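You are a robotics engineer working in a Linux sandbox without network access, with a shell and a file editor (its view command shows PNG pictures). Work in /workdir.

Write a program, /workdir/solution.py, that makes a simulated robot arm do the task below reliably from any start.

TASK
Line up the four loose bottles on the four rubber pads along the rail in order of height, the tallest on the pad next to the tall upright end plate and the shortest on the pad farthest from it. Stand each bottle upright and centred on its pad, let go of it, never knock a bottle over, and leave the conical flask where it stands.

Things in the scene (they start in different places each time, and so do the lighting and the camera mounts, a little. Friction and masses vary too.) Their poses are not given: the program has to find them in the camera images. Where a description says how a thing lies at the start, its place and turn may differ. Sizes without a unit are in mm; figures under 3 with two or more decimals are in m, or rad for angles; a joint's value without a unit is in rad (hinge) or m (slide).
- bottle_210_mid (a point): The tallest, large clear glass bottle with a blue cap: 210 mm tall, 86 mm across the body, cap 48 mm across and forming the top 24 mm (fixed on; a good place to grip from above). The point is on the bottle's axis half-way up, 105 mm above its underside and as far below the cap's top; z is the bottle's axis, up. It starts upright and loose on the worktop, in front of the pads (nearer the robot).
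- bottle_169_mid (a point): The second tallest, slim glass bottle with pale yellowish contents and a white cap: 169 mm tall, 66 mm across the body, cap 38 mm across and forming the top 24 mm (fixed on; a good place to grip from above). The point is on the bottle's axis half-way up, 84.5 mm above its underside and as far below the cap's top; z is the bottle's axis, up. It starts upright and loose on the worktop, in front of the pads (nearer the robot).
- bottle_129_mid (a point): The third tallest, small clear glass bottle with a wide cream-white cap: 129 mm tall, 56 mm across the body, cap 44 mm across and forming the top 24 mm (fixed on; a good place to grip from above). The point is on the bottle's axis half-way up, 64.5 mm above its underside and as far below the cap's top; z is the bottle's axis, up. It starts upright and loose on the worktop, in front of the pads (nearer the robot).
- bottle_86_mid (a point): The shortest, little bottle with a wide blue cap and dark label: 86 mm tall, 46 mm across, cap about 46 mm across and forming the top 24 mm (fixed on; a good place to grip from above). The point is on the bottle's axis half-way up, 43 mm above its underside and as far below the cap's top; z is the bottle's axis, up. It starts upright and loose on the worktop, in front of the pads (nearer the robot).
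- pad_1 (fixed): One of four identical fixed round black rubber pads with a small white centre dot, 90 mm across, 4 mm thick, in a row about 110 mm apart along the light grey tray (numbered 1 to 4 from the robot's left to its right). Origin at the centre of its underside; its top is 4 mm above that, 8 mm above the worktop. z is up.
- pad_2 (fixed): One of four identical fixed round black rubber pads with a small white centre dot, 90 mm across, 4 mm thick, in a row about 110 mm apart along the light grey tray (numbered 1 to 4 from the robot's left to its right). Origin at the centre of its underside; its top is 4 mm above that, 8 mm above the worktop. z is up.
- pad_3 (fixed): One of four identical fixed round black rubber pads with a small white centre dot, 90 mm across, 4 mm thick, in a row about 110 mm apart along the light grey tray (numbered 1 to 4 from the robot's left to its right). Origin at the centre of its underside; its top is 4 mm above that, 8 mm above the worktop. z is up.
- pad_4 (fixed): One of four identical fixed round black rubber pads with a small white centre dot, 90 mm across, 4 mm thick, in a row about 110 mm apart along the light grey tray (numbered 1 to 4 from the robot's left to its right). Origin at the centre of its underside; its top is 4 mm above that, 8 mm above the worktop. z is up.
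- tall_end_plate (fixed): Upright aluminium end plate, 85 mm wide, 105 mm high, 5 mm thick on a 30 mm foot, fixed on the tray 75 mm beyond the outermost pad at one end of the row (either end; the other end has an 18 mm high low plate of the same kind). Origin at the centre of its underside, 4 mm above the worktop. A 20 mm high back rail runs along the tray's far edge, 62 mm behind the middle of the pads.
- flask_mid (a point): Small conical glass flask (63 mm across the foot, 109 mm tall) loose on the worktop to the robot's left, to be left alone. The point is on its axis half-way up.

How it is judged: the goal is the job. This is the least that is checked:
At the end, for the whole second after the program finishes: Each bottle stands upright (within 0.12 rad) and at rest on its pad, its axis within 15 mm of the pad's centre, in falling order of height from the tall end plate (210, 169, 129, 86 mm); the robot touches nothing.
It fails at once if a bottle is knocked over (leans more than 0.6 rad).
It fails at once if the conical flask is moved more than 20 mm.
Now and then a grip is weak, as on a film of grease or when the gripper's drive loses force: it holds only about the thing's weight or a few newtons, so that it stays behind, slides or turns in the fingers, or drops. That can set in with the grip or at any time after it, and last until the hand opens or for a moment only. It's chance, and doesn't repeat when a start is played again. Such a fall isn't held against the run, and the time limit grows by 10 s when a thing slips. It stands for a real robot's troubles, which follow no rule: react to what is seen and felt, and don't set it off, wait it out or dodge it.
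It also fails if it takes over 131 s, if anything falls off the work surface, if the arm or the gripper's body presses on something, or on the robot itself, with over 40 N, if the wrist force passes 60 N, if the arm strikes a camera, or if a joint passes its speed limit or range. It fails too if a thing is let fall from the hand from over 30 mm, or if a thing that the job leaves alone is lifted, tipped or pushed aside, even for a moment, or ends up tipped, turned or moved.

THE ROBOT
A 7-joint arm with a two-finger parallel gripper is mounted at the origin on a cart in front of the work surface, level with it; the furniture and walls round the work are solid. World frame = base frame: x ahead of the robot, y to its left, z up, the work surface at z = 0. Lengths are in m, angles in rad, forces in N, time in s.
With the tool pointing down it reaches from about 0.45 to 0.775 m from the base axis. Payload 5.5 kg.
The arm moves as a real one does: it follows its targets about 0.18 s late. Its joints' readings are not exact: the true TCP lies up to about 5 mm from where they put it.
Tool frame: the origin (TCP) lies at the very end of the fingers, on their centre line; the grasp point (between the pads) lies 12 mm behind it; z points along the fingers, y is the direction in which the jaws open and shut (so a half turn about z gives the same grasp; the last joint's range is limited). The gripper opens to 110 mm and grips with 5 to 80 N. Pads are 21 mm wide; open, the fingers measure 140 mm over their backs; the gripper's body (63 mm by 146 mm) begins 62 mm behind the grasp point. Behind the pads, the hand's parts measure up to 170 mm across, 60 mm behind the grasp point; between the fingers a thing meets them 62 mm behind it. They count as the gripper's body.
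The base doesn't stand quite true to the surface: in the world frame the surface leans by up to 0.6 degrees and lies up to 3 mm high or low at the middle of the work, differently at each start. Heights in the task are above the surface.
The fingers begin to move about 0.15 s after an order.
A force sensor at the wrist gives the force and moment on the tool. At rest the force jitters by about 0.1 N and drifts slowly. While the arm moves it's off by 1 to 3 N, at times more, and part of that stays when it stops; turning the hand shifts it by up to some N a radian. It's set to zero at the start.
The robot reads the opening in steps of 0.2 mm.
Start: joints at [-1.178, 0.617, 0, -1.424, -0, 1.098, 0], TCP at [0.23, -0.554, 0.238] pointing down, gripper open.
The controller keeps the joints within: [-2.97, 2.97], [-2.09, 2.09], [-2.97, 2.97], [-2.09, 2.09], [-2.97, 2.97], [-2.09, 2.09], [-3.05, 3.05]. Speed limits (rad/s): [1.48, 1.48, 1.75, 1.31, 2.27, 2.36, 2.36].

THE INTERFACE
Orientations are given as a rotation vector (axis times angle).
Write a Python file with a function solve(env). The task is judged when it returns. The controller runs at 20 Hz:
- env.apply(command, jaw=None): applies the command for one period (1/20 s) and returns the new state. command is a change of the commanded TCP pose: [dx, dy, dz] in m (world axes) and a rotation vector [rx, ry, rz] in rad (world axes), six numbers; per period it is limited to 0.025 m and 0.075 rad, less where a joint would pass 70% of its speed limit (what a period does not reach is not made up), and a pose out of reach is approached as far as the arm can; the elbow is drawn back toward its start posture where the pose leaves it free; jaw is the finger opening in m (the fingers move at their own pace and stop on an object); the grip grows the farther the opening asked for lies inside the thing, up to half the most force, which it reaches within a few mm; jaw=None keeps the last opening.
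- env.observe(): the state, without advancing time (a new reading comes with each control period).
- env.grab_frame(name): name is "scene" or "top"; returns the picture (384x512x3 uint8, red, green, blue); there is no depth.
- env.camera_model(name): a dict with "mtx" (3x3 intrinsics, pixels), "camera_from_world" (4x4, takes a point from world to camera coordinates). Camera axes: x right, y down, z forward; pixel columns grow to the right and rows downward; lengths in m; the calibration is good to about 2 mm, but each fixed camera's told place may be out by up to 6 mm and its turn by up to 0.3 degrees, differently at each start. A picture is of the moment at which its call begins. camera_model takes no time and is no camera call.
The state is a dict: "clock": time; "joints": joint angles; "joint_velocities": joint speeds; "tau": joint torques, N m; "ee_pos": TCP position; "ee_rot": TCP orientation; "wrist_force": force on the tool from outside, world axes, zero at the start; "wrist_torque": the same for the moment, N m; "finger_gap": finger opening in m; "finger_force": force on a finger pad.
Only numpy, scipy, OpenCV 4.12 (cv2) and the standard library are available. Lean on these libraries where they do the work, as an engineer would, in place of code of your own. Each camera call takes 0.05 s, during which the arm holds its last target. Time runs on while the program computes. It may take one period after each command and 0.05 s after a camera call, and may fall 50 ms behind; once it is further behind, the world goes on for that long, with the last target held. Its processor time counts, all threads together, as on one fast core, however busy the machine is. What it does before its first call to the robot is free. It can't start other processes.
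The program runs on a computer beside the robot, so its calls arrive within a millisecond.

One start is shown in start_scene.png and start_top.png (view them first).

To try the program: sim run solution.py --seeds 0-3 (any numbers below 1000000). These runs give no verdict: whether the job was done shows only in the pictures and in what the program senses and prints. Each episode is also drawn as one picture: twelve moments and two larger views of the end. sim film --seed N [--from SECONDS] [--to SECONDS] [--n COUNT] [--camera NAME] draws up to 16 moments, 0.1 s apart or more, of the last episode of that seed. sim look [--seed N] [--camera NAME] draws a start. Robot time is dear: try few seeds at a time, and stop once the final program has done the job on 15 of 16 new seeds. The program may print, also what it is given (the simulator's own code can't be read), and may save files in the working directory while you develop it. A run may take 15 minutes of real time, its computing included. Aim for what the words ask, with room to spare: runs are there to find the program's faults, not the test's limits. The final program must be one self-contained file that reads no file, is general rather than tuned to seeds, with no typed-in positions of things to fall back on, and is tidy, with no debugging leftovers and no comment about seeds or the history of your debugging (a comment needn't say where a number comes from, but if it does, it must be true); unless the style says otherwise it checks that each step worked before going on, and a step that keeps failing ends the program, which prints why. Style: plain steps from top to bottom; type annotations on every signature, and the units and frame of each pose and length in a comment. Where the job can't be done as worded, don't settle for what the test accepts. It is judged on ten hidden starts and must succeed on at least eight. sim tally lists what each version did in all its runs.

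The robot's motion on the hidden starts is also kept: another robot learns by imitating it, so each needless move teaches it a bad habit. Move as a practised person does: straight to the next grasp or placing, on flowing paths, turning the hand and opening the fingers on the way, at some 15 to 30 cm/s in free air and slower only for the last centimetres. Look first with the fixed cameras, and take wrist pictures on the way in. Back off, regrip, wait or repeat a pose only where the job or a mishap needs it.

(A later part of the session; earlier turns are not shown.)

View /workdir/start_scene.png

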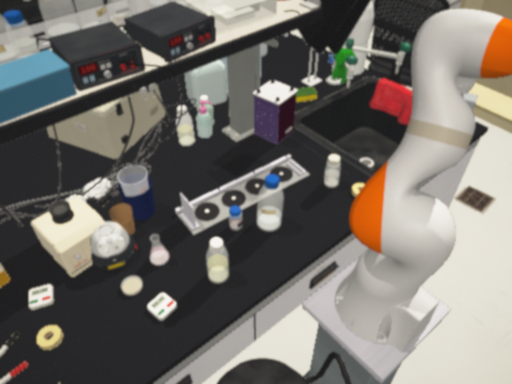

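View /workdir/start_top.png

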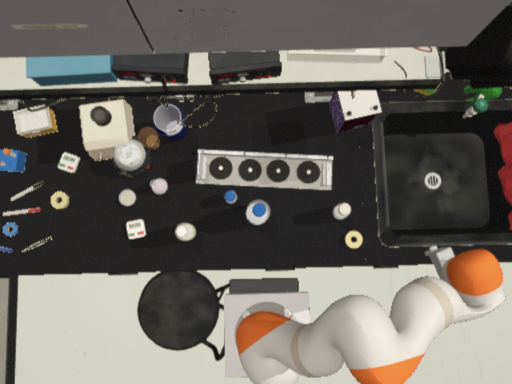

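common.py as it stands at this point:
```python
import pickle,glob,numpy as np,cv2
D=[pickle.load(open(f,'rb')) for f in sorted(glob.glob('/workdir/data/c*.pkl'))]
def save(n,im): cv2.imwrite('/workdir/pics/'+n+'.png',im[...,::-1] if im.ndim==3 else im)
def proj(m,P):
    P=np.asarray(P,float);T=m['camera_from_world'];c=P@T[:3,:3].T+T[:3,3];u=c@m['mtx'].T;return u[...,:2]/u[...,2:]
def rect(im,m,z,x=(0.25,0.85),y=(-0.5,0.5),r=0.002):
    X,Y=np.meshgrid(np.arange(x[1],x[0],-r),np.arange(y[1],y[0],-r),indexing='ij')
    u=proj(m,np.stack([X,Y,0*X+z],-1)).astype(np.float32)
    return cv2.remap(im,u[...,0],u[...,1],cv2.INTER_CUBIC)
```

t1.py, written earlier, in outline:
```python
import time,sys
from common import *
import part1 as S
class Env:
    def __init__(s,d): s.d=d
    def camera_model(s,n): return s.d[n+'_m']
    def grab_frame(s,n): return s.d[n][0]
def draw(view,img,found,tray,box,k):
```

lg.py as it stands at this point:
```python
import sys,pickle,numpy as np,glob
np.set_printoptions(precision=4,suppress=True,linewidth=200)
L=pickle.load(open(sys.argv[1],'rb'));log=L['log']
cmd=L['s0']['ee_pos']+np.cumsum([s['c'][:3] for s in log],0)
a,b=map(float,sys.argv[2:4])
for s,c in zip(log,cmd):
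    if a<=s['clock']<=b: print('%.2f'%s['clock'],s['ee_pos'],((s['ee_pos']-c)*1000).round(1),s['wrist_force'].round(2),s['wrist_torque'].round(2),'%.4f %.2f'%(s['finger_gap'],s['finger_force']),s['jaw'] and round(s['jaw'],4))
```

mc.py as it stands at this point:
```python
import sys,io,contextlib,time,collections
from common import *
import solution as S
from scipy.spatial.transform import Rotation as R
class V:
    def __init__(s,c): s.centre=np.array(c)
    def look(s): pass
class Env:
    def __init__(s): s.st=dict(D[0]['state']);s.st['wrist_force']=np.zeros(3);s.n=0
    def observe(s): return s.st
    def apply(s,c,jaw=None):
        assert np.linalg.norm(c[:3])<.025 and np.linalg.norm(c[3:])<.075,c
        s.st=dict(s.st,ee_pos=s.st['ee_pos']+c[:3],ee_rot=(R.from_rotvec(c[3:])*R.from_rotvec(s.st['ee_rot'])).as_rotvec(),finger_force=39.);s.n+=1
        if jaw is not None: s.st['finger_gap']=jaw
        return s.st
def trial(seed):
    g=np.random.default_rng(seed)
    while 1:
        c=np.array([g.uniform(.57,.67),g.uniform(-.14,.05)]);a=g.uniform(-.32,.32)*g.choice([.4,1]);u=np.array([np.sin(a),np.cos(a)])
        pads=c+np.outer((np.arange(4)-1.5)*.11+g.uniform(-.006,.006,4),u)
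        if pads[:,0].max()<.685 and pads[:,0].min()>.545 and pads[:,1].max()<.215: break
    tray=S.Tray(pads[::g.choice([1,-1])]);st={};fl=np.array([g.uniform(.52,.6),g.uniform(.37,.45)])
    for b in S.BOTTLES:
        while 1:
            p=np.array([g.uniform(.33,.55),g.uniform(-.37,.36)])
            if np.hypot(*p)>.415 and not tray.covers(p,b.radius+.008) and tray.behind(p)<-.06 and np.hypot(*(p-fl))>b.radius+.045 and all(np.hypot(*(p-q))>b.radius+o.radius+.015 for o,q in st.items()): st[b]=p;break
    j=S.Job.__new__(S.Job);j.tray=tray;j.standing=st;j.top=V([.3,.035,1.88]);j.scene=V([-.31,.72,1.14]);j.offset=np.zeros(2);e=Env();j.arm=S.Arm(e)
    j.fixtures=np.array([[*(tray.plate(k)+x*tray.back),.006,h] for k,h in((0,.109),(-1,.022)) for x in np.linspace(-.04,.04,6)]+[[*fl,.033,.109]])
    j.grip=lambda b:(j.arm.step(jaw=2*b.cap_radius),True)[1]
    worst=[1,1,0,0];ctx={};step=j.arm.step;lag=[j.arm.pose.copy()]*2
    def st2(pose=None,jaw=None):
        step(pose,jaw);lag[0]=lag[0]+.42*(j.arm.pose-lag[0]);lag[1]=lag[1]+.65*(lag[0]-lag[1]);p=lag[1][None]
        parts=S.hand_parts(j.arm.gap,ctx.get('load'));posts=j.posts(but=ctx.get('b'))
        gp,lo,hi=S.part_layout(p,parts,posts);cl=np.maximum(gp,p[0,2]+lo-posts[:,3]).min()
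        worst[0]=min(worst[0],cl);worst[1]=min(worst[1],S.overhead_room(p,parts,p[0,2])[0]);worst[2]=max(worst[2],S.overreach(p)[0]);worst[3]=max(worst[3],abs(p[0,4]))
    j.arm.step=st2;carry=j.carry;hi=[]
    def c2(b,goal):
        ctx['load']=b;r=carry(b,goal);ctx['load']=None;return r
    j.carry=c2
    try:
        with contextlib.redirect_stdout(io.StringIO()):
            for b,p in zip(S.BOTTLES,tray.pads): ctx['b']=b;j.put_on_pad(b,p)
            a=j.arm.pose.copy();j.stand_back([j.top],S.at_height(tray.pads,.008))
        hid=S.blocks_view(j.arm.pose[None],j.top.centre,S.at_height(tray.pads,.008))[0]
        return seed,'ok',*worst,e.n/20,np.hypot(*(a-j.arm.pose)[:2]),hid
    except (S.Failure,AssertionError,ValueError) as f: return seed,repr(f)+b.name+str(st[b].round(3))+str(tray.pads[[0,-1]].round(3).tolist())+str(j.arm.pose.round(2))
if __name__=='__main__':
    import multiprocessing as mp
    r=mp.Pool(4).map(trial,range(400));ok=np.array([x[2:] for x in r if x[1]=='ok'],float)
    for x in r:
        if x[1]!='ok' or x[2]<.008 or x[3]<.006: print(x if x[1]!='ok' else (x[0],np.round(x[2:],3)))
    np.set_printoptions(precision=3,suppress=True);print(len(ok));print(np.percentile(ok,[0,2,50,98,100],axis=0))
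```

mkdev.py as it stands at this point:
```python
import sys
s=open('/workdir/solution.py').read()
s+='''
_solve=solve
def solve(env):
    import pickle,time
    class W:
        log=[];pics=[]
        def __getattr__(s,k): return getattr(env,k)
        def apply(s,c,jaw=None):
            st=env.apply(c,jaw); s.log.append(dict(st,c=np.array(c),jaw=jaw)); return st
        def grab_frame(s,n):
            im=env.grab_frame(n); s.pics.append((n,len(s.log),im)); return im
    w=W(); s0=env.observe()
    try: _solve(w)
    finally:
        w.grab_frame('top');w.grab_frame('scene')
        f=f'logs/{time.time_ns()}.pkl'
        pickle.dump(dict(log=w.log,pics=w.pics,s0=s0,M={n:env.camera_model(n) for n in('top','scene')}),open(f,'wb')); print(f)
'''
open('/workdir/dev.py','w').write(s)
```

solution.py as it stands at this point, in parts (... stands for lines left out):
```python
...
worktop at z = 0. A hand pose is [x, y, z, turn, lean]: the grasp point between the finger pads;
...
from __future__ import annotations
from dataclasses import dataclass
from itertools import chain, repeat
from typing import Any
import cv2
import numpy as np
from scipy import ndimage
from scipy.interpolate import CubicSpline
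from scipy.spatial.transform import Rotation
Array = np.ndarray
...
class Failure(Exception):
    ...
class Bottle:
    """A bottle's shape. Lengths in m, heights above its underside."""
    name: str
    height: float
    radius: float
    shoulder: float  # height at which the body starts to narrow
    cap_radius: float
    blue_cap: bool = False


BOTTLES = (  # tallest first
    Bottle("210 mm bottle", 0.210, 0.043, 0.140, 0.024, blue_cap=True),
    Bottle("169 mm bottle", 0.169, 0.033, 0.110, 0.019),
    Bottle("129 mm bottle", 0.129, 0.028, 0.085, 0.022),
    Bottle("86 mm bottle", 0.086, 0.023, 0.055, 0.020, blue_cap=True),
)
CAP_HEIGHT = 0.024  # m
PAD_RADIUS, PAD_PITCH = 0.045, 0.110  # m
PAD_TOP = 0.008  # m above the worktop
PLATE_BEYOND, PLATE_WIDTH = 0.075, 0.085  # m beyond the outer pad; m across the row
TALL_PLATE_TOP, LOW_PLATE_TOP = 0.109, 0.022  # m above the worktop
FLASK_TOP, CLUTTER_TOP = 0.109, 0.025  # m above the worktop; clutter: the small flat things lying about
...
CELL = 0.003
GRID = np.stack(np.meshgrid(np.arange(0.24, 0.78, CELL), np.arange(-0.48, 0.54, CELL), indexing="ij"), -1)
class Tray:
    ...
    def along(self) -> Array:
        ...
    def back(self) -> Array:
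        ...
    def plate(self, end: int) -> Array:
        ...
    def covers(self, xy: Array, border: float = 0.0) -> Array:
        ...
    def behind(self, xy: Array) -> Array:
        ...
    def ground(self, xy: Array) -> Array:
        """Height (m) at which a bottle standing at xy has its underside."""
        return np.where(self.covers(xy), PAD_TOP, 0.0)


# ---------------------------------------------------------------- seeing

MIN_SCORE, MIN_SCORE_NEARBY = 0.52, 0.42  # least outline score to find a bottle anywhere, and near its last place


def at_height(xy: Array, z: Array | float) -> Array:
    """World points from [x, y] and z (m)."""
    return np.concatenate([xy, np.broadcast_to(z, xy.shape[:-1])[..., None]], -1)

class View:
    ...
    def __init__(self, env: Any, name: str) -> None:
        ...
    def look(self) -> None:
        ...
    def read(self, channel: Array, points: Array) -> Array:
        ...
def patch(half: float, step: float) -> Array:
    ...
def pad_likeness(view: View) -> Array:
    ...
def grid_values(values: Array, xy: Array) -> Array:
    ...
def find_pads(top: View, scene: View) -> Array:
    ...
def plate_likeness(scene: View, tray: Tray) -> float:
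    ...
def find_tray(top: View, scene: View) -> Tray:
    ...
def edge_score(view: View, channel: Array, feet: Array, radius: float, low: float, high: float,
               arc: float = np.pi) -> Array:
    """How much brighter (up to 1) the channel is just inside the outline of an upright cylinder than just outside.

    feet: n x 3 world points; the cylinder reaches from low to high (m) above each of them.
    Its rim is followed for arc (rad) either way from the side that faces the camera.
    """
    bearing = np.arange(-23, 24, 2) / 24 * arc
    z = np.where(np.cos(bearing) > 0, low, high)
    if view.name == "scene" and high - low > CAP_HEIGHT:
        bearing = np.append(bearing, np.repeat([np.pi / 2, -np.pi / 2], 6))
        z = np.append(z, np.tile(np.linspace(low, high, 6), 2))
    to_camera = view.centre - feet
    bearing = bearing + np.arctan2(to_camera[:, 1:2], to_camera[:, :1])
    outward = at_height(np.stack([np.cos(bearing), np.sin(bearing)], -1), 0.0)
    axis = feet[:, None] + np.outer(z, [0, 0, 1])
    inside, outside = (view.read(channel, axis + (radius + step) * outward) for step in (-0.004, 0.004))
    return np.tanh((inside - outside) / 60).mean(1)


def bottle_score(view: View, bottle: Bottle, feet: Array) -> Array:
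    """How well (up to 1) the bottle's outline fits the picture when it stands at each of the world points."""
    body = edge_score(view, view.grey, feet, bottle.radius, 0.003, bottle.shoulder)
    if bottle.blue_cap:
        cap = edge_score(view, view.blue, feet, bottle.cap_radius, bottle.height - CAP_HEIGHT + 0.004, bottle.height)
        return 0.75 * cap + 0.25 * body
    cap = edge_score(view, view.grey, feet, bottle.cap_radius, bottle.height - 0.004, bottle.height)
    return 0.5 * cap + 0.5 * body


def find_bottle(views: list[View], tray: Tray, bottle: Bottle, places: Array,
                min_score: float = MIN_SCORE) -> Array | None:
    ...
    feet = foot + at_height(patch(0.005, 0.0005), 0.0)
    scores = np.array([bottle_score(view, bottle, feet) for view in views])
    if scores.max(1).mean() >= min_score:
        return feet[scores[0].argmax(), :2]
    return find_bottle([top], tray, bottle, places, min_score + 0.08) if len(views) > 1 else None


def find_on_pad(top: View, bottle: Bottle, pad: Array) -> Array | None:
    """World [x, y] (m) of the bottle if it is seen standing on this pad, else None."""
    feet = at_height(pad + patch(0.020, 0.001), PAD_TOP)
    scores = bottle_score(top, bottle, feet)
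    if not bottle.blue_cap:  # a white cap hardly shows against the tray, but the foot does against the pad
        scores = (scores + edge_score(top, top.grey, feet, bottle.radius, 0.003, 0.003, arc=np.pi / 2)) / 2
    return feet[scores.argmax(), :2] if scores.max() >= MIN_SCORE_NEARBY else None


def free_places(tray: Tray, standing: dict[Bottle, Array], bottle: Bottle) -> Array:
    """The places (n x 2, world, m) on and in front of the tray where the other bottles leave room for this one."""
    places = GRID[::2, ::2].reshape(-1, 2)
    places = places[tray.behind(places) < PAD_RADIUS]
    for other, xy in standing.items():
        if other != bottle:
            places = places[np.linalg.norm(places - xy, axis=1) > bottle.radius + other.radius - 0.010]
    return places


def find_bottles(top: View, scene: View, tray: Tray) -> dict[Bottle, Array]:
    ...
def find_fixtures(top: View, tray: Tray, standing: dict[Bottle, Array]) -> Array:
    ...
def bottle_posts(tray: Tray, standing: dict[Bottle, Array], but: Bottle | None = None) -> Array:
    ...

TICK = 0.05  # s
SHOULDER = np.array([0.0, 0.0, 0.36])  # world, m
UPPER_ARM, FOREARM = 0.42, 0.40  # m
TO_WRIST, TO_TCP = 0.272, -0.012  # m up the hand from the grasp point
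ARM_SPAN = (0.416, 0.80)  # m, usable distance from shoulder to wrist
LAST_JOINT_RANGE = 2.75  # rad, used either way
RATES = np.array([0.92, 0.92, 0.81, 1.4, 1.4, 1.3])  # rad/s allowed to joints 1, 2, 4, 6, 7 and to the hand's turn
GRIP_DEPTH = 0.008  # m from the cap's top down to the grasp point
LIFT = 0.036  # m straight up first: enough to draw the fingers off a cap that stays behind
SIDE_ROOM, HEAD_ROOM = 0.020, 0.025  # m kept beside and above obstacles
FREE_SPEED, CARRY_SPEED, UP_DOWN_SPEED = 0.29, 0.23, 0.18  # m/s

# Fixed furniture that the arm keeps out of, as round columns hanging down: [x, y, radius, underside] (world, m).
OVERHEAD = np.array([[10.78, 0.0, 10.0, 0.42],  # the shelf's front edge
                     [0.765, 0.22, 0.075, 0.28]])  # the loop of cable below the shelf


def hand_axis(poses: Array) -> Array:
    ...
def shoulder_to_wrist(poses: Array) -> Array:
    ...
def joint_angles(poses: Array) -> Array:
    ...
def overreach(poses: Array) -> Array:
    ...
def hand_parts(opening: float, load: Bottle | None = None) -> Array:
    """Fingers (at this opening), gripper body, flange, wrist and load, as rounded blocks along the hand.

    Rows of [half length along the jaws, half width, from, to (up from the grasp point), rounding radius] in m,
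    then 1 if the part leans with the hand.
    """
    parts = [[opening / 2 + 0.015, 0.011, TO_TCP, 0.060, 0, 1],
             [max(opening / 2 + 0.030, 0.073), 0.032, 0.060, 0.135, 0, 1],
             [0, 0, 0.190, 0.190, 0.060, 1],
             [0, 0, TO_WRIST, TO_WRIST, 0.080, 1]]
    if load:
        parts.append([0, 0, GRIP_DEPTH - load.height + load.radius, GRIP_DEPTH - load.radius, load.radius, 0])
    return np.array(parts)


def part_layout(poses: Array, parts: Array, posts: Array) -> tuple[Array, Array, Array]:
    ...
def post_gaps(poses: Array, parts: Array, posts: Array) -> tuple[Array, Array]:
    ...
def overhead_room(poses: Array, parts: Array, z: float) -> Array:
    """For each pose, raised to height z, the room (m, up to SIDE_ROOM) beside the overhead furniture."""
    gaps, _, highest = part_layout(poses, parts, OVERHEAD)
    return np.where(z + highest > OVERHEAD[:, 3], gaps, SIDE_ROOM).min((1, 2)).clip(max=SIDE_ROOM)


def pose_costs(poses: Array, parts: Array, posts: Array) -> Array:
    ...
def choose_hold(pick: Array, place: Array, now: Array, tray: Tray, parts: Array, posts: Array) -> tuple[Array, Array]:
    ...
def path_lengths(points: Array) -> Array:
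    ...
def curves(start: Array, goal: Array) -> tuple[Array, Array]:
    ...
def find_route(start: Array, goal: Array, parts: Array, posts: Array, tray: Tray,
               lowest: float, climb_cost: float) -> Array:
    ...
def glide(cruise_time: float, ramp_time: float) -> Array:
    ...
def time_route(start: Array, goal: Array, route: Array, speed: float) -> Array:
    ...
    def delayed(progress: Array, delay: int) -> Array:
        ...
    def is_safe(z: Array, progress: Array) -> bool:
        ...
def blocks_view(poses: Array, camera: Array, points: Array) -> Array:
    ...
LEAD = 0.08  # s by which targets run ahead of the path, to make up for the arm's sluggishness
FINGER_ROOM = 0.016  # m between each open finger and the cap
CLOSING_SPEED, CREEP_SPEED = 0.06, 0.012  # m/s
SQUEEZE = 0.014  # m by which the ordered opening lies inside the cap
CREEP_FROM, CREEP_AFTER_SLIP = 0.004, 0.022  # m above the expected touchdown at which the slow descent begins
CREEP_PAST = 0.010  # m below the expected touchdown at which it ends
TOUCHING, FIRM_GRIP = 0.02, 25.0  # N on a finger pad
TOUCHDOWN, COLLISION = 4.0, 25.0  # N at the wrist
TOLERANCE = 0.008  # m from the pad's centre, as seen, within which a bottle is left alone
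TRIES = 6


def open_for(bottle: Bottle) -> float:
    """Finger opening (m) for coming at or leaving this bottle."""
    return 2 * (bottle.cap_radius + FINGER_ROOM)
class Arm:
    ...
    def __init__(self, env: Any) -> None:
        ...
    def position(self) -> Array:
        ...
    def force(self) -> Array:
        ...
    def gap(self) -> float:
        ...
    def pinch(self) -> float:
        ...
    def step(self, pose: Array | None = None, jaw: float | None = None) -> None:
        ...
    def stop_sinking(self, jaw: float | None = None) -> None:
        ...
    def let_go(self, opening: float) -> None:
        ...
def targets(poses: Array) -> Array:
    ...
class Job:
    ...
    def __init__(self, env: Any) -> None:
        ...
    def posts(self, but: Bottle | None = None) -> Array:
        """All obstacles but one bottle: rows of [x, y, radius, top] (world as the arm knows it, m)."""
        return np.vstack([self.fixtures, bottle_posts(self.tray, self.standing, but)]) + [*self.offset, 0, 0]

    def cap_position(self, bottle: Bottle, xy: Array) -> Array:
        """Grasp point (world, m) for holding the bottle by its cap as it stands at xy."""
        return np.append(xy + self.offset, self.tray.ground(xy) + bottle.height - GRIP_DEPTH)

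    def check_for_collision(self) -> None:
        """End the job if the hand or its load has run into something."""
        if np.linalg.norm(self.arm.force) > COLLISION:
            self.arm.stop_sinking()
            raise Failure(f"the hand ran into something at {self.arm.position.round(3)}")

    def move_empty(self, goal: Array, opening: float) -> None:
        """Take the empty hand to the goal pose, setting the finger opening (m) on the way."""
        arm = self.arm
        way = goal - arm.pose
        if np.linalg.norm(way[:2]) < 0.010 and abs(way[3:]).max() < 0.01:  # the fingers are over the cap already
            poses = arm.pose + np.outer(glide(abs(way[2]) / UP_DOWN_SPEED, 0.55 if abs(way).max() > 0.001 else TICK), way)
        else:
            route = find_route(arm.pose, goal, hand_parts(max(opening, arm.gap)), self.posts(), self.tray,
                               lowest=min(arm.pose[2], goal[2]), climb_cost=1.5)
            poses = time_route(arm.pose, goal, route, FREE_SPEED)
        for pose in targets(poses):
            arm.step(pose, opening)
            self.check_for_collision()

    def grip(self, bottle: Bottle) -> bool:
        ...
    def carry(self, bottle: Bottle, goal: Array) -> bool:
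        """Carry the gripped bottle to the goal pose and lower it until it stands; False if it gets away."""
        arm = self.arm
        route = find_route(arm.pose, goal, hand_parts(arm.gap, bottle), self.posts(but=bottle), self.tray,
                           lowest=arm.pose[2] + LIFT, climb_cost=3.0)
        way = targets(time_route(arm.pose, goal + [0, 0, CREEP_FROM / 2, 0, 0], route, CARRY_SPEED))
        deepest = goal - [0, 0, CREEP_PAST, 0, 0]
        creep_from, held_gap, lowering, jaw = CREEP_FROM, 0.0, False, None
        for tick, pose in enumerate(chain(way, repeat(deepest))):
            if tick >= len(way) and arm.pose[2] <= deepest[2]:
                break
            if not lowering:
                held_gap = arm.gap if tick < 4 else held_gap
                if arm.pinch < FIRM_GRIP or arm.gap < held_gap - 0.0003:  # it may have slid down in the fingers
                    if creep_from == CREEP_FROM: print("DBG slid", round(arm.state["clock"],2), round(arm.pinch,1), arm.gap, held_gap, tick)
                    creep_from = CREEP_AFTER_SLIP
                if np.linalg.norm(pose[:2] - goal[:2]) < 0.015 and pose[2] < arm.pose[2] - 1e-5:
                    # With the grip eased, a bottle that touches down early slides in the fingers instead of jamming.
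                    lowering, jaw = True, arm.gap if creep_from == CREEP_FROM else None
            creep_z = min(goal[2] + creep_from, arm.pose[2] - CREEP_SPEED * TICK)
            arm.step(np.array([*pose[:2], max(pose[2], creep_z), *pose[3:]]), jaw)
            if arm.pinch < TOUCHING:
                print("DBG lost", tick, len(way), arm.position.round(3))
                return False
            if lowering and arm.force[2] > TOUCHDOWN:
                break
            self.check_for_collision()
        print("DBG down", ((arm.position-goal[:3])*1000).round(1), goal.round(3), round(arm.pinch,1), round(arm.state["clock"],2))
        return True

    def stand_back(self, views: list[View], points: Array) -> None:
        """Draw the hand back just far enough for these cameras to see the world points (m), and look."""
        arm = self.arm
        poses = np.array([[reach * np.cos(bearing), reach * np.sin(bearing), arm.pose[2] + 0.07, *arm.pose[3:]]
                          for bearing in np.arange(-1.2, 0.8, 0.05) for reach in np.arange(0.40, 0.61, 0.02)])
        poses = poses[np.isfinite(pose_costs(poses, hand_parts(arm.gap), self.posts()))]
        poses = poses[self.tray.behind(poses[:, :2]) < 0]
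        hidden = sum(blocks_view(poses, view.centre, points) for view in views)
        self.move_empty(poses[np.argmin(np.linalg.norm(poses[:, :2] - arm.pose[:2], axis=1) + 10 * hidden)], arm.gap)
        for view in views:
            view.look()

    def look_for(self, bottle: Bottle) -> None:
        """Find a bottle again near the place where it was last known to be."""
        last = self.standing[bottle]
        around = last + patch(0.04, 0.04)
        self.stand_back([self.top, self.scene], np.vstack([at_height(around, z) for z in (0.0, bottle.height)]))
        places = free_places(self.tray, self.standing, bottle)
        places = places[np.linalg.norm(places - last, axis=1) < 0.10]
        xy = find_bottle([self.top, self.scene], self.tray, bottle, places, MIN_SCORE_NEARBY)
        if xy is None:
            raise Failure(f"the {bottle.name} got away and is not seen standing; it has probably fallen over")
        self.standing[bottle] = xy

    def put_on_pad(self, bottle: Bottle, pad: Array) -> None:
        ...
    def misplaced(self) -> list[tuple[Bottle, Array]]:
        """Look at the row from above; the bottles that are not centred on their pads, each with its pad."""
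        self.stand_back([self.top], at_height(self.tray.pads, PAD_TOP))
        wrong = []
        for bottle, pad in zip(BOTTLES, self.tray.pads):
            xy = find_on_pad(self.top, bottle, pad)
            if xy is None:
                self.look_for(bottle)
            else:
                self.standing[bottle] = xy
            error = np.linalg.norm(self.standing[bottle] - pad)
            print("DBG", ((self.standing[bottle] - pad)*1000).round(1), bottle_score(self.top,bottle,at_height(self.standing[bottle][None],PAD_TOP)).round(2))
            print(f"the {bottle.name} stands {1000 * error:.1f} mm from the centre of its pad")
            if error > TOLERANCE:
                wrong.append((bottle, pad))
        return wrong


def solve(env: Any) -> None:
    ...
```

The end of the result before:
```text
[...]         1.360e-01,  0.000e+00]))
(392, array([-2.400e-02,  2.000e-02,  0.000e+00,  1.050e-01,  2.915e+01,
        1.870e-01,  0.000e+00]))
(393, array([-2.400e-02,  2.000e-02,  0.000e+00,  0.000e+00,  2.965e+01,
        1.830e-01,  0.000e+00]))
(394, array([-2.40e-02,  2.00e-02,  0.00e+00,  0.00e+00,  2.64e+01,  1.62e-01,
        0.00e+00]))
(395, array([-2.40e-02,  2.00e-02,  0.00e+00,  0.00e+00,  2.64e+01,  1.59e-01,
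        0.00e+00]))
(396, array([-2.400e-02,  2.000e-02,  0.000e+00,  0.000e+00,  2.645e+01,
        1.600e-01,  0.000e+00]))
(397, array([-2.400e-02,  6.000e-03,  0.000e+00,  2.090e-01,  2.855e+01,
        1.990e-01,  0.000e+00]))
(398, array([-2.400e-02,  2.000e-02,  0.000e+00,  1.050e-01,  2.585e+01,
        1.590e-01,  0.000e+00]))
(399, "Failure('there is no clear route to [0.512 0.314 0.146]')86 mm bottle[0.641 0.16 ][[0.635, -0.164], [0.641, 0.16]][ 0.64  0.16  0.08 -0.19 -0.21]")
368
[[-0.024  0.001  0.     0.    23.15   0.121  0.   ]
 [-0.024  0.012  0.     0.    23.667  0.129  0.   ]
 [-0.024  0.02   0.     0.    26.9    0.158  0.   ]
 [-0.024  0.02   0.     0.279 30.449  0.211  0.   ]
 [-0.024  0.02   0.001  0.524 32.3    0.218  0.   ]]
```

```bash
cd /workdir; python3 -c "
from common import *
o=[]
for f in ('1799215866088837756','1799215877208051369'):
  L=pickle.load(open('logs/%s.pkl'%f,'rb'));im=L['pics'][-2][2];u=proj(L['M']['top'],[.605,-.04,0.05]).astype(int)
  o.append(cv2.resize(im[u[1]-30:u[1]+30,u[0]-60:u[0]+60],None,fx=12,fy=12,interpolation=cv2.INTER_CUBIC))
save('m',np.vstack(o))"
```

View /workdir/pics/m.png

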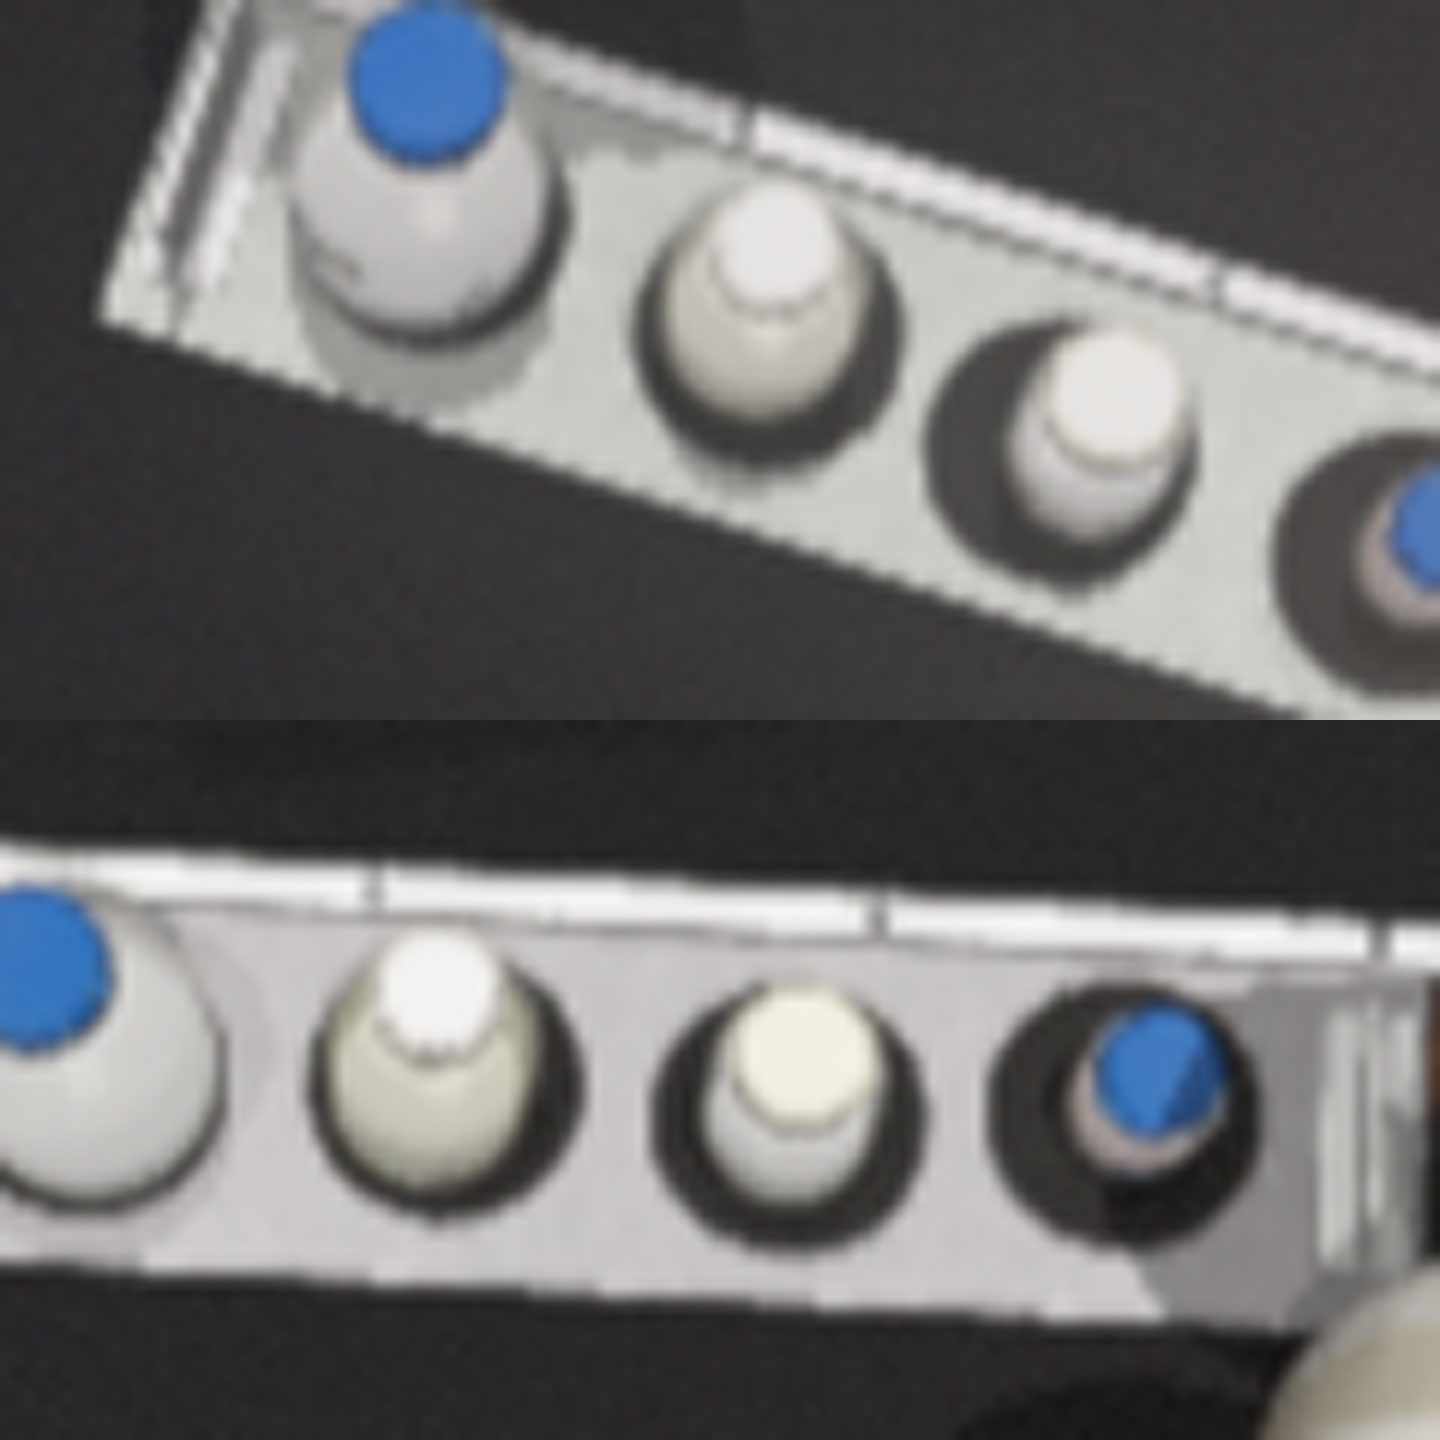

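```bash
cd /workdir; python3 - <<'E'
s=open('solution.py').read()
def rep(a,b):
    global s
    assert s.count(a)==1,a
    s=s.replace(a,b)
rep("arc: float = np.pi)","contrast: float = 60.0)")
rep("    Its rim is followed for arc (rad) either way from the side that faces the camera.\n","    A step of contrast (picture levels) counts as a clear edge.\n")
rep("np.arange(-23, 24, 2) / 24 * arc","np.arange(-23, 24, 2) / 24 * np.pi  # counted from the side that faces the camera")
rep("(inside - outside) / 60","(inside - outside) / contrast")
rep("bottle.height - 0.004, bottle.height)\n    return 0.5 * cap + 0.5 * body","bottle.height - 0.004, bottle.height, contrast=CT)\n    return CW * cap + (1-CW) * body")
a=s.index("def find_on_pad");b=s.index("def free_places");s=s[:a]+s[b:]
rep("find_on_pad(self.top, bottle, pad)","find_bottle([self.top], self.tray, bottle, pad + patch(0.016, 0.002), MIN_SCORE_NEARBY)")
rep("arm.pose[2] + 0.07,","arm.pose[2] + 0.05,")
rep("1.4, 1.4, 1.3]","1.4, 1.4, 1.15]")
rep("part_layout(poses, parts, OVERHEAD)","part_layout(poses, parts[1:4], OVERHEAD)")
s+="CT,CW=60,.5\n"
open('solution.py','w').write(s)
E
cat > t5.py <<'E'
import sys
from t1 import Env
from common import *
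import solution as S
np.set_printoptions(precision=2,suppress=True,linewidth=200)
def sc(top,b,p):
    F=S.at_height(p+S.patch(.02,.001),.008);s=S.bottle_score(top,b,F)
    return np.r_[s.max(),(F[s.argmax(),:2]-p)*1000]
LL=[pickle.load(open(f,'rb')) for f in sorted(glob.glob('logs/*.pkl')) if '906957' not in f]
for S.CT,S.CW in ((60,.5),(25,.5),(25,.65),(15,.6)):
  E=[];O=[]
  for L in LL:
    d={n+'_m':L['M'][n] for n in L['M']};d['top']=[L['pics'][0][2]];d['scene']=[L['pics'][1][2]]
    e=Env(d);top,s=S.View(e,'top'),S.View(e,'scene');tray=S.find_tray(top,s)
    E.append([max(sc(top,b,p)[0] for p in tray.pads) for b in S.BOTTLES[1:3]]);d['top']=[L['pics'][-2][2]];top.look()
    O.append([sc(top,b,p) for b,p in zip(S.BOTTLES[1:3],tray.pads[1:3])])
  O=np.array(O);print(S.CT,S.CW,'empty',np.max(E,0),'min',O[...,0].min(0),O[...,1:].reshape(-1,4).round().astype(int).tolist())
  M=[]
  for d in D:
    e=Env(d);top,s=S.View(e,'top'),S.View(e,'scene');tray=S.find_tray(top,s);f=S.find_bottles(top,s,tray);m=[]
    for v in S.BOTTLES[1:3]:
        g=top.read(top.grey,S.at_height(S.GRID,v.height))>70
        p=S.GRID[g&(tray.behind(S.GRID) < .045)];ft=S.at_height(p,tray.ground(p))
        a,b=S.bottle_score(top,v,ft),S.bottle_score(s,v,ft);far=np.linalg.norm(p-f[v],axis=1)>.04
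        if v.height<.15: far&=np.linalg.norm(p-f[S.BOTTLES[1]],axis=1)>.051
        m+=[(a+b).max()/2,(a+b)[far].max()/2,a[~far].max(),a[far].max()]
    M.append(m)
  M=np.array(M);print('   both true min / false max, top true min / false max',[(M[:,k].min().round(2),M[:,k+1].max().round(2)) for k in(0,4,2,6)])
E
python3 t5.py | sed 's/np.float32//g'
```

```text
60 0.5 empty [0.42 0.28] min [0.41 0.48] [[-2, -4, -3, 1], [-3, -5, 0, 2], [-1, -3, -3, 2], [-1, 3, -4, -3], [-3, -4, 1, 1], [1, 2, -3, 0], [0, 1, -3, -2], [0, -2, -2, -1], [-1, -4, 0, 2], [20, -2, -1, -5], [0, 3, -1, 2]]
   both true min / false max, top true min / false max [((0.68), (0.44)), ((0.69), (0.46)), ((0.71), (0.65)), ((0.82), (0.76))]
25 0.5 empty [0.45 0.3 ] min [0.54 0.61] [[-2, -5, -3, 1], [-3, -5, 0, 2], [-1, -4, -3, 2], [-1, 3, -3, -3], [-3, -4, 1, 1], [0, 1, -2, 0], [0, 1, -2, -2], [0, -3, -1, -2], [-2, -4, 0, 2], [1, 4, -1, -5], [0, 3, -1, 2]]
   both true min / false max, top true min / false max [((0.77), (0.51)), ((0.77), (0.55)), ((0.82), (0.72)), ((0.9), (0.8))]
25 0.65 empty [0.5  0.32] min [0.64 0.65] [[-2, -5, -3, 1], [-3, -5, 0, 2], [-1, -3, -3, 2], [-1, 2, -3, -3], [-3, -5, 1, 1], [0, 2, -3, 1], [0, 1, -2, -3], [0, -3, -1, -2], [-1, -3, 0, 2], [1, 4, 0, -5], [0, 2, 0, 2]]
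   both true min / false max, top true min / false max [((0.8), (0.54)), ((0.82), (0.57)), ((0.85), (0.8)), ((0.9), (0.77))]
15 0.6 empty [0.5  0.34] min [0.66 0.72] [[-2, -5, -3, 1], [-4, -5, 0, 2], [-1, -4, -3, 2], [-1, 3, -3, -3], [-3, -4, 0, 1], [0, 1, -2, 0], [0, 1, -2, -3], [-1, -3, -1, -2], [-2, -4, -1, 2], [1, 4, -1, -5], [0, 2, -1, 2]]
   both true min / false max, top true min / false max [((0.82), (0.56)), ((0.82), (0.59)), ((0.88), (0.79)), ((0.93), (0.79))]
```

```bash
cd /workdir; python3 - <<'E'
s=open('solution.py').read()
s=s.replace("CT,CW=60,.5\n","").replace("contrast=CT)\n    return CW * cap + (1-CW) * body","contrast=20.0)\n    return 0.6 * cap + 0.4 * body").replace("0.52, 0.42  #","0.60, 0.52  #")
open('solution.py','w').write(s)
m=open('mc.py').read()
m=m.replace("cl=np.maximum(gp,p[0,2]+lo-posts[:,3]).min()","cl=np.maximum(gp,p[0,2]+lo-posts[:,3]);cl[0,0,np.hypot(*(posts[:,:2]-p[0,:2]).T)<.008]=1;cl=cl.min()").replace("np.round(x[2:],3)","[round(float(v),3) for v in x[2:]]").replace("for x in r:\n        if x[1]!='ok' or x[2]<.008 or x[3]<.006: print","for x in [x for x in r if x[1]!='ok' or x[2]<.004 or x[3]<.004][:25]: print")
open('mc.py','w').write(m)
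E
OMP_NUM_THREADS=1 python3 mc.py | cut -c1-260; python3 mkdev.py; sed 's/0.29, 0.23, 0.18/0.29, 0.10, 0.18/; s/arm.gap if creep_from == CREEP_FROM else None/None/' dev.py > dev_slow.py; sim run dev_slow.py --seeds 0
```

```text
(318, "Failure('there is no clear route to [ 0.432 -0.028  0.078]')86 mm bottle[ 0.432 -0.028][[0.647, -0.159], [0.685, 0.169]][ 0.67  0.07  0.12 -0.12  0.  ]")
399
[[ 0.008  0.016  0.     0.    23.3    0.122  0.   ]
 [ 0.014  0.019  0.     0.    23.748  0.13   0.   ]
 [ 0.02   0.02   0.     0.    26.95   0.158  0.   ]
 [ 0.026  0.02   0.     0.436 30.456  0.208  0.   ]
 [ 0.026  0.02   0.001  0.524 32.35   0.218  0.   ]]
seed 0: ran (27.09 s, 0.09 s of it while the program computed)
  peaks (forces smoothed over 0.04 s; joint_speed as a share of its limit): {'wrist_N': 24.56, 'joint_speed': 0.61}
  printed:
    DBG 210 mm bottle [ 0.446  0.126  0.202 -0.015  0.   ] 0.051646 0.046438 0.254 [ 2.1 -0. ] 4.44
    DBG down [-0.1  0.  -1.6] [ 0.634  0.03   0.21  -0.015  0.   ] 39.2 8.04
    DBG 169 mm bottle [ 0.536  0.215  0.161 -0.015  0.   ] 0.041664 0.037974999999999995 -0.047 [ 0.6 -0. ] 11.09
    DBG down [-0.1 -0.  -2.1] [ 0.632 -0.079  0.169 -0.015  0.   ] 39.4 16.04
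    DBG 129 mm bottle [ 0.467 -0.144  0.121 -0.015  0.   ] 0.044702 0.042098 0.056 [ 1.6 -0. ] 18.99
    DBG down [ 0.   0.  -1.2] [ 0.631 -0.198  0.129 -0.015  0.   ] 38.4 22.19
    DBG 86 mm bottle [ 0.379 -0.182  0.078 -0.015  0.   ] 0.046654999999999995 0.041447 0.059 [ 3.7 -0.1] 25.49
    stopped: the hand ran into something at [ 0.379 -0.182  0.081]
    logs/1799216316643591133.pkl
seed 0 drawn, picture: /workdir/pics/film_33_0.png
1 run
```

```bash
cd /workdir; python3 lg.py logs/1799216316643591133.pkl 25.2 26; python3 fin.py logs/1799216316643591133.pkl
```

```text
25.24 [ 0.3786 -0.1815  0.066 ] [-0. -0.  0.] [ 0.47 -0.18  0.2 ] [-0.02 -0.01 -0.  ] 0.0556 0.00 0.045
25.29 [ 0.3786 -0.1815  0.066 ] [-0.  0.  0.] [ 0.55 -0.1   0.2 ] [-0.01 -0.01  0.  ] 0.0525 0.00 0.042
25.34 [ 0.3787 -0.1815  0.066 ] [0. 0. 0.] [ 0.46 -0.03  0.1 ] [-0.01 -0.01  0.  ] 0.0497 0.00 0.039
25.39 [ 0.3786 -0.1815  0.066 ] [-0.  0. -0.] [ 0.6  -0.11  0.04] [-0.   -0.04  0.  ] 0.0467 0.06 0.036
25.44 [ 0.3787 -0.1815  0.066 ] [-0.  0. -0.] [ 0.52 -0.24 -0.04] [-0.04 -0.04 -0.  ] 0.0436 0.88 0.033
25.49 [ 0.3786 -0.1815  0.066 ] [-0. -0. -0.] [ 0.59  0.04 -0.49] [-0.01 -0.    0.  ] 0.0414 36.38 0.03
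25.54 [ 0.3786 -0.1815  0.066 ] [-0.   0.  -1.6] [ 0.5  -0.12 -0.59] [-0.01 -0.01  0.  ] 0.0412 36.35 None
25.59 [ 0.3786 -0.1815  0.0662] [-0.   0.  -4.4] [ 0.72 -0.17 -0.92] [-0.02 -0.01 -0.  ] 0.0412 36.34 None
25.64 [ 0.3786 -0.1815  0.0671] [-0.1  0.1 -8.6] [-3.44  0.17 34.32] [ 0.1   0.78 -0.03] 0.0395 36.01 None
25.69 [ 0.3789 -0.1816  0.0691] [ 0.2 -0.1 -6.6] [0.1  0.56 7.42] [ 0.13  0.1  -0.01] 0.0386 21.43 None
591133.pkl empty [0.11 0.54 0.52 0.1 ] [-1. -2.] 0.61 [ 1.5 -5. ] 0.58 | [-2. -5.] 0.77 [ 1.  -7.5] 0.78 | [-2.  3.] 0.79 [ 2.  -0.5] 0.74 | [ 14. -12.] 0.01 [  5.5 -14. ] 0.06 |
```

```bash
cd /workdir; python3 - <<'E'
s=open('solution.py').read()
def rep(a,b):
    global s
    assert s.count(a)==1,a
    s=s.replace(a,b)
rep("    blue_cap: bool = False\n","    blue_cap: bool = False\n    grip_depth: float = 0.008  # from the cap's top down to the grasp point\n")
rep("0.020, blue_cap=True),","0.020, blue_cap=True, grip_depth=0.005),  # flares just below the cap")
rep("GRIP_DEPTH = 0.008  # m from the cap's top down to the grasp point\n","")
rep("        parts.append([0, 0, GRIP_DEPTH - load.height + load.radius, GRIP_DEPTH - load.radius, load.radius, 0])","        parts.append([0, 0, load.grip_depth - load.height + load.radius, 0, load.radius, 0])")
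rep("bottle.height - GRIP_DEPTH","bottle.height - bottle.grip_depth")
rep('''    def check_for_collision(self) -> None:
        """End the job if the hand or its load has run into something."""
        if np.linalg.norm(self.arm.force) > COLLISION:''','''    def check_for_collision(self, force: Array) -> None:
        """End the job if this force (N) shows that the hand or its load has run into something."""
        if np.linalg.norm(force) > COLLISION:''')
rep("opening)\n            self.check_for_collision()","opening)\n            self.check_for_collision(arm.force)")
rep("break\n            self.check_for_collision()","break\n            self.check_for_collision(arm.force[:2])")
rep("TOLERANCE = 0.008","TOLERANCE = 0.009")
open('solution.py','w').write(s)
E
python3 mkdev.py; python3 - <<'E'
s=open('/workdir/dev.py').read()
s=s.replace("LIFT = 0.036","LIFT = 0.020")
s=s.replace("            creep_z = min(","            if bottle not in DROPPED and tick > len(way)*(0.4,0.5,0.62,0.45)[BOTTLES.index(bottle)]: DROPPED.add(bottle); jaw=arm.gap+0.002\n            creep_z = min(")
s=s.replace("_solve=solve","DROPPED=set()\n_solve=solve").replace("        self.standing[bottle] = xy\n\n    def put","        self.standing[bottle] = xy; print('DBG found',last.round(3),xy.round(3),[bottle_score(v,bottle,at_height(xy[None],self.tray.ground(xy[None]))).round(2) for v in (self.top,self.scene)],self.arm.pose.round(2))\n\n    def put")
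open('/workdir/dev_drop.py','w').write(s)
E
sim run dev_drop.py --seeds 0-1
```

```text
seed 0: ran (19.33 s, 0.08 s of it while the program computed)
  peaks (forces smoothed over 0.04 s; joint_speed as a share of its limit): {'wrist_N': 18.06, 'joint_speed': 0.54}
  printed:
    DBG 210 mm bottle [ 0.446  0.126  0.202 -0.015  0.   ] 0.051646 0.046438 0.254 [ 2.1 -0. ] 4.43
    DBG lost 19 39 [0.523 0.063 0.226]
    the 210 mm bottle slipped out of the fingers
    DBG found [0.523 0.063] [0.519 0.06 ] [array([0.74], dtype=float32), array([0.61], dtype=float32)] [ 0.5  -0.13  0.28 -0.02  0.  ]
    DBG 210 mm bottle [ 0.521  0.06   0.202 -0.015  0.   ] None 0.046438 0.0 [ 2.1 -0. ] 9.63
    DBG down [-0.1  0.  -0.8] [ 0.637  0.03   0.21  -0.015  0.   ] 14.0 11.58
    DBG 169 mm bottle [ 0.536  0.215  0.161 -0.015  0.   ] 0.041664 0.037974999999999995 -0.05 [ 0.6 -0. ] 14.68
    DBG slid 16.13 0.0 0.039277 0.037974999999999995 29
    DBG lost 29 49 [0.538 0.001 0.187]
    the 169 mm bottle slipped out of the fingers
    stopped: the 169 mm bottle got away and is not seen standing; it has probably fallen over
    logs/1799216383753492622.pkl
seed 1: ran (42.63 s, 0.08 s of it while the program computed)
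  peaks (forces smoothed over 0.04 s; joint_speed as a share of its limit): {'wrist_N': 13.51, 'joint_speed': 0.47}
  printed:
    DBG 210 mm bottle [ 0.496  0.039  0.202 -0.896 -0.349] 0.057505 0.046221 0.407 [ 2.8 -3.5] 4.23
    DBG lost 19 39 [0.57  0.105 0.226]
    the 210 mm bottle slipped out of the fingers
    DBG found [0.57  0.105] [0.57  0.122] [array([0.71], dtype=float32), array([0.66], dtype=float32)] [ 0.6  -0.06  0.28 -0.9  -0.35]
    DBG 210 mm bottle [ 0.572  0.118  0.202 -0.896 -0.349] 0.048608 0.046438 0.081 [ 3.4 -4.2] 9.43
    DBG down [-0.1 -0.1 -0.4] [ 0.659  0.181  0.21  -0.896 -0.349] 15.4 11.23
    DBG 169 mm bottle [ 0.458 -0.142  0.161 -0.11  -0.   ] 0.044702 0.037107 -0.283 [ 0.3 -3.9] 14.88
    DBG slid 16.23 0.0 0.038409 0.037107 27
    DBG lost 27 45 [ 0.586 -0.003  0.185]
    the 169 mm bottle slipped out of the fingers
    DBG found [0.583 0.001] [ 0.481 -0.004] [array([0.63], dtype=float32), array([-0.06], dtype=float32)] [ 0.53 -0.19  0.24 -0.11 -0.  ]
    DBG 169 mm bottle [ 0.481 -0.008  0.161 -0.11  -0.   ] None 0.024954999999999998 0.0 [ 0.3 -3.9] 20.83
    the 169 mm bottle is not gripped firmly
    DBG found [ 0.481 -0.005] [ 0.475 -0.005] [array([0.68], dtype=float32), array([-0.25], dtype=float32)] [ 0.41 -0.17  0.21 -0.11 -0.  ]
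    DBG 169 mm bottle [ 0.475 -0.009  0.161 -0.11  -0.   ] None 0.024954999999999998 0.0 [ 0.3 -3.9] 25.43
    the 169 mm bottle is not gripped firmly
    DBG found [ 0.475 -0.005] [ 0.475 -0.005] [array([0.69], dtype=float32), array([-0.25], dtype=float32)] [ 0.42 -0.18  0.21 -0.11 -0.  ]
    DBG 169 mm bottle [ 0.475 -0.009  0.161 -0.11   0.   ] None 0.024954999999999998 0.0 [ 0.3 -3.9] 30.03
    the 169 mm bottle is not gripped firmly
    DBG found [ 0.474 -0.005] [ 0.475 -0.005] [array([0.69], dtype=float32), array([-0.25], dtype=float32)] [ 0.42 -0.18  0.21 -0.11  0.  ]
    DBG 169 mm bottle [ 0.475 -0.009  0.161 -0.11  -0.   ] None 0.024954999999999998 0.0 [ 0.3 -3.9] 34.63
    the 169 mm bottle is not gripped firmly
    DBG found [ 0.474 -0.005] [ 0.475 -0.005] [array([0.68], dtype=float32), array([-0.25], dtype=float32)] [ 0.42 -0.18  0.21 -0.11 -0.  ]
    DBG 169 mm bottle [ 0.475 -0.009  0.161 -0.11   0.   ] None 0.024954999999999998 0.0 [ 0.3 -3.9] 39.23
    the 169 mm bottle is not gripped firmly
    DBG found [ 0.475 -0.005] [ 0.475 -0.005] [array([0.69], dtype=float32), array([-0.25], dtype=float32)] [ 0.42 -0.18  0.21 -0.11  0.  ]
    stopped: the 169 mm bottle is not on its pad after 6 tries
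    logs/1799216425562136264.pkl
seed 0 drawn, picture: /workdir/pics/film_35_0.png
seed 1 drawn, picture: /workdir/pics/film_35_1.png
2 run
```

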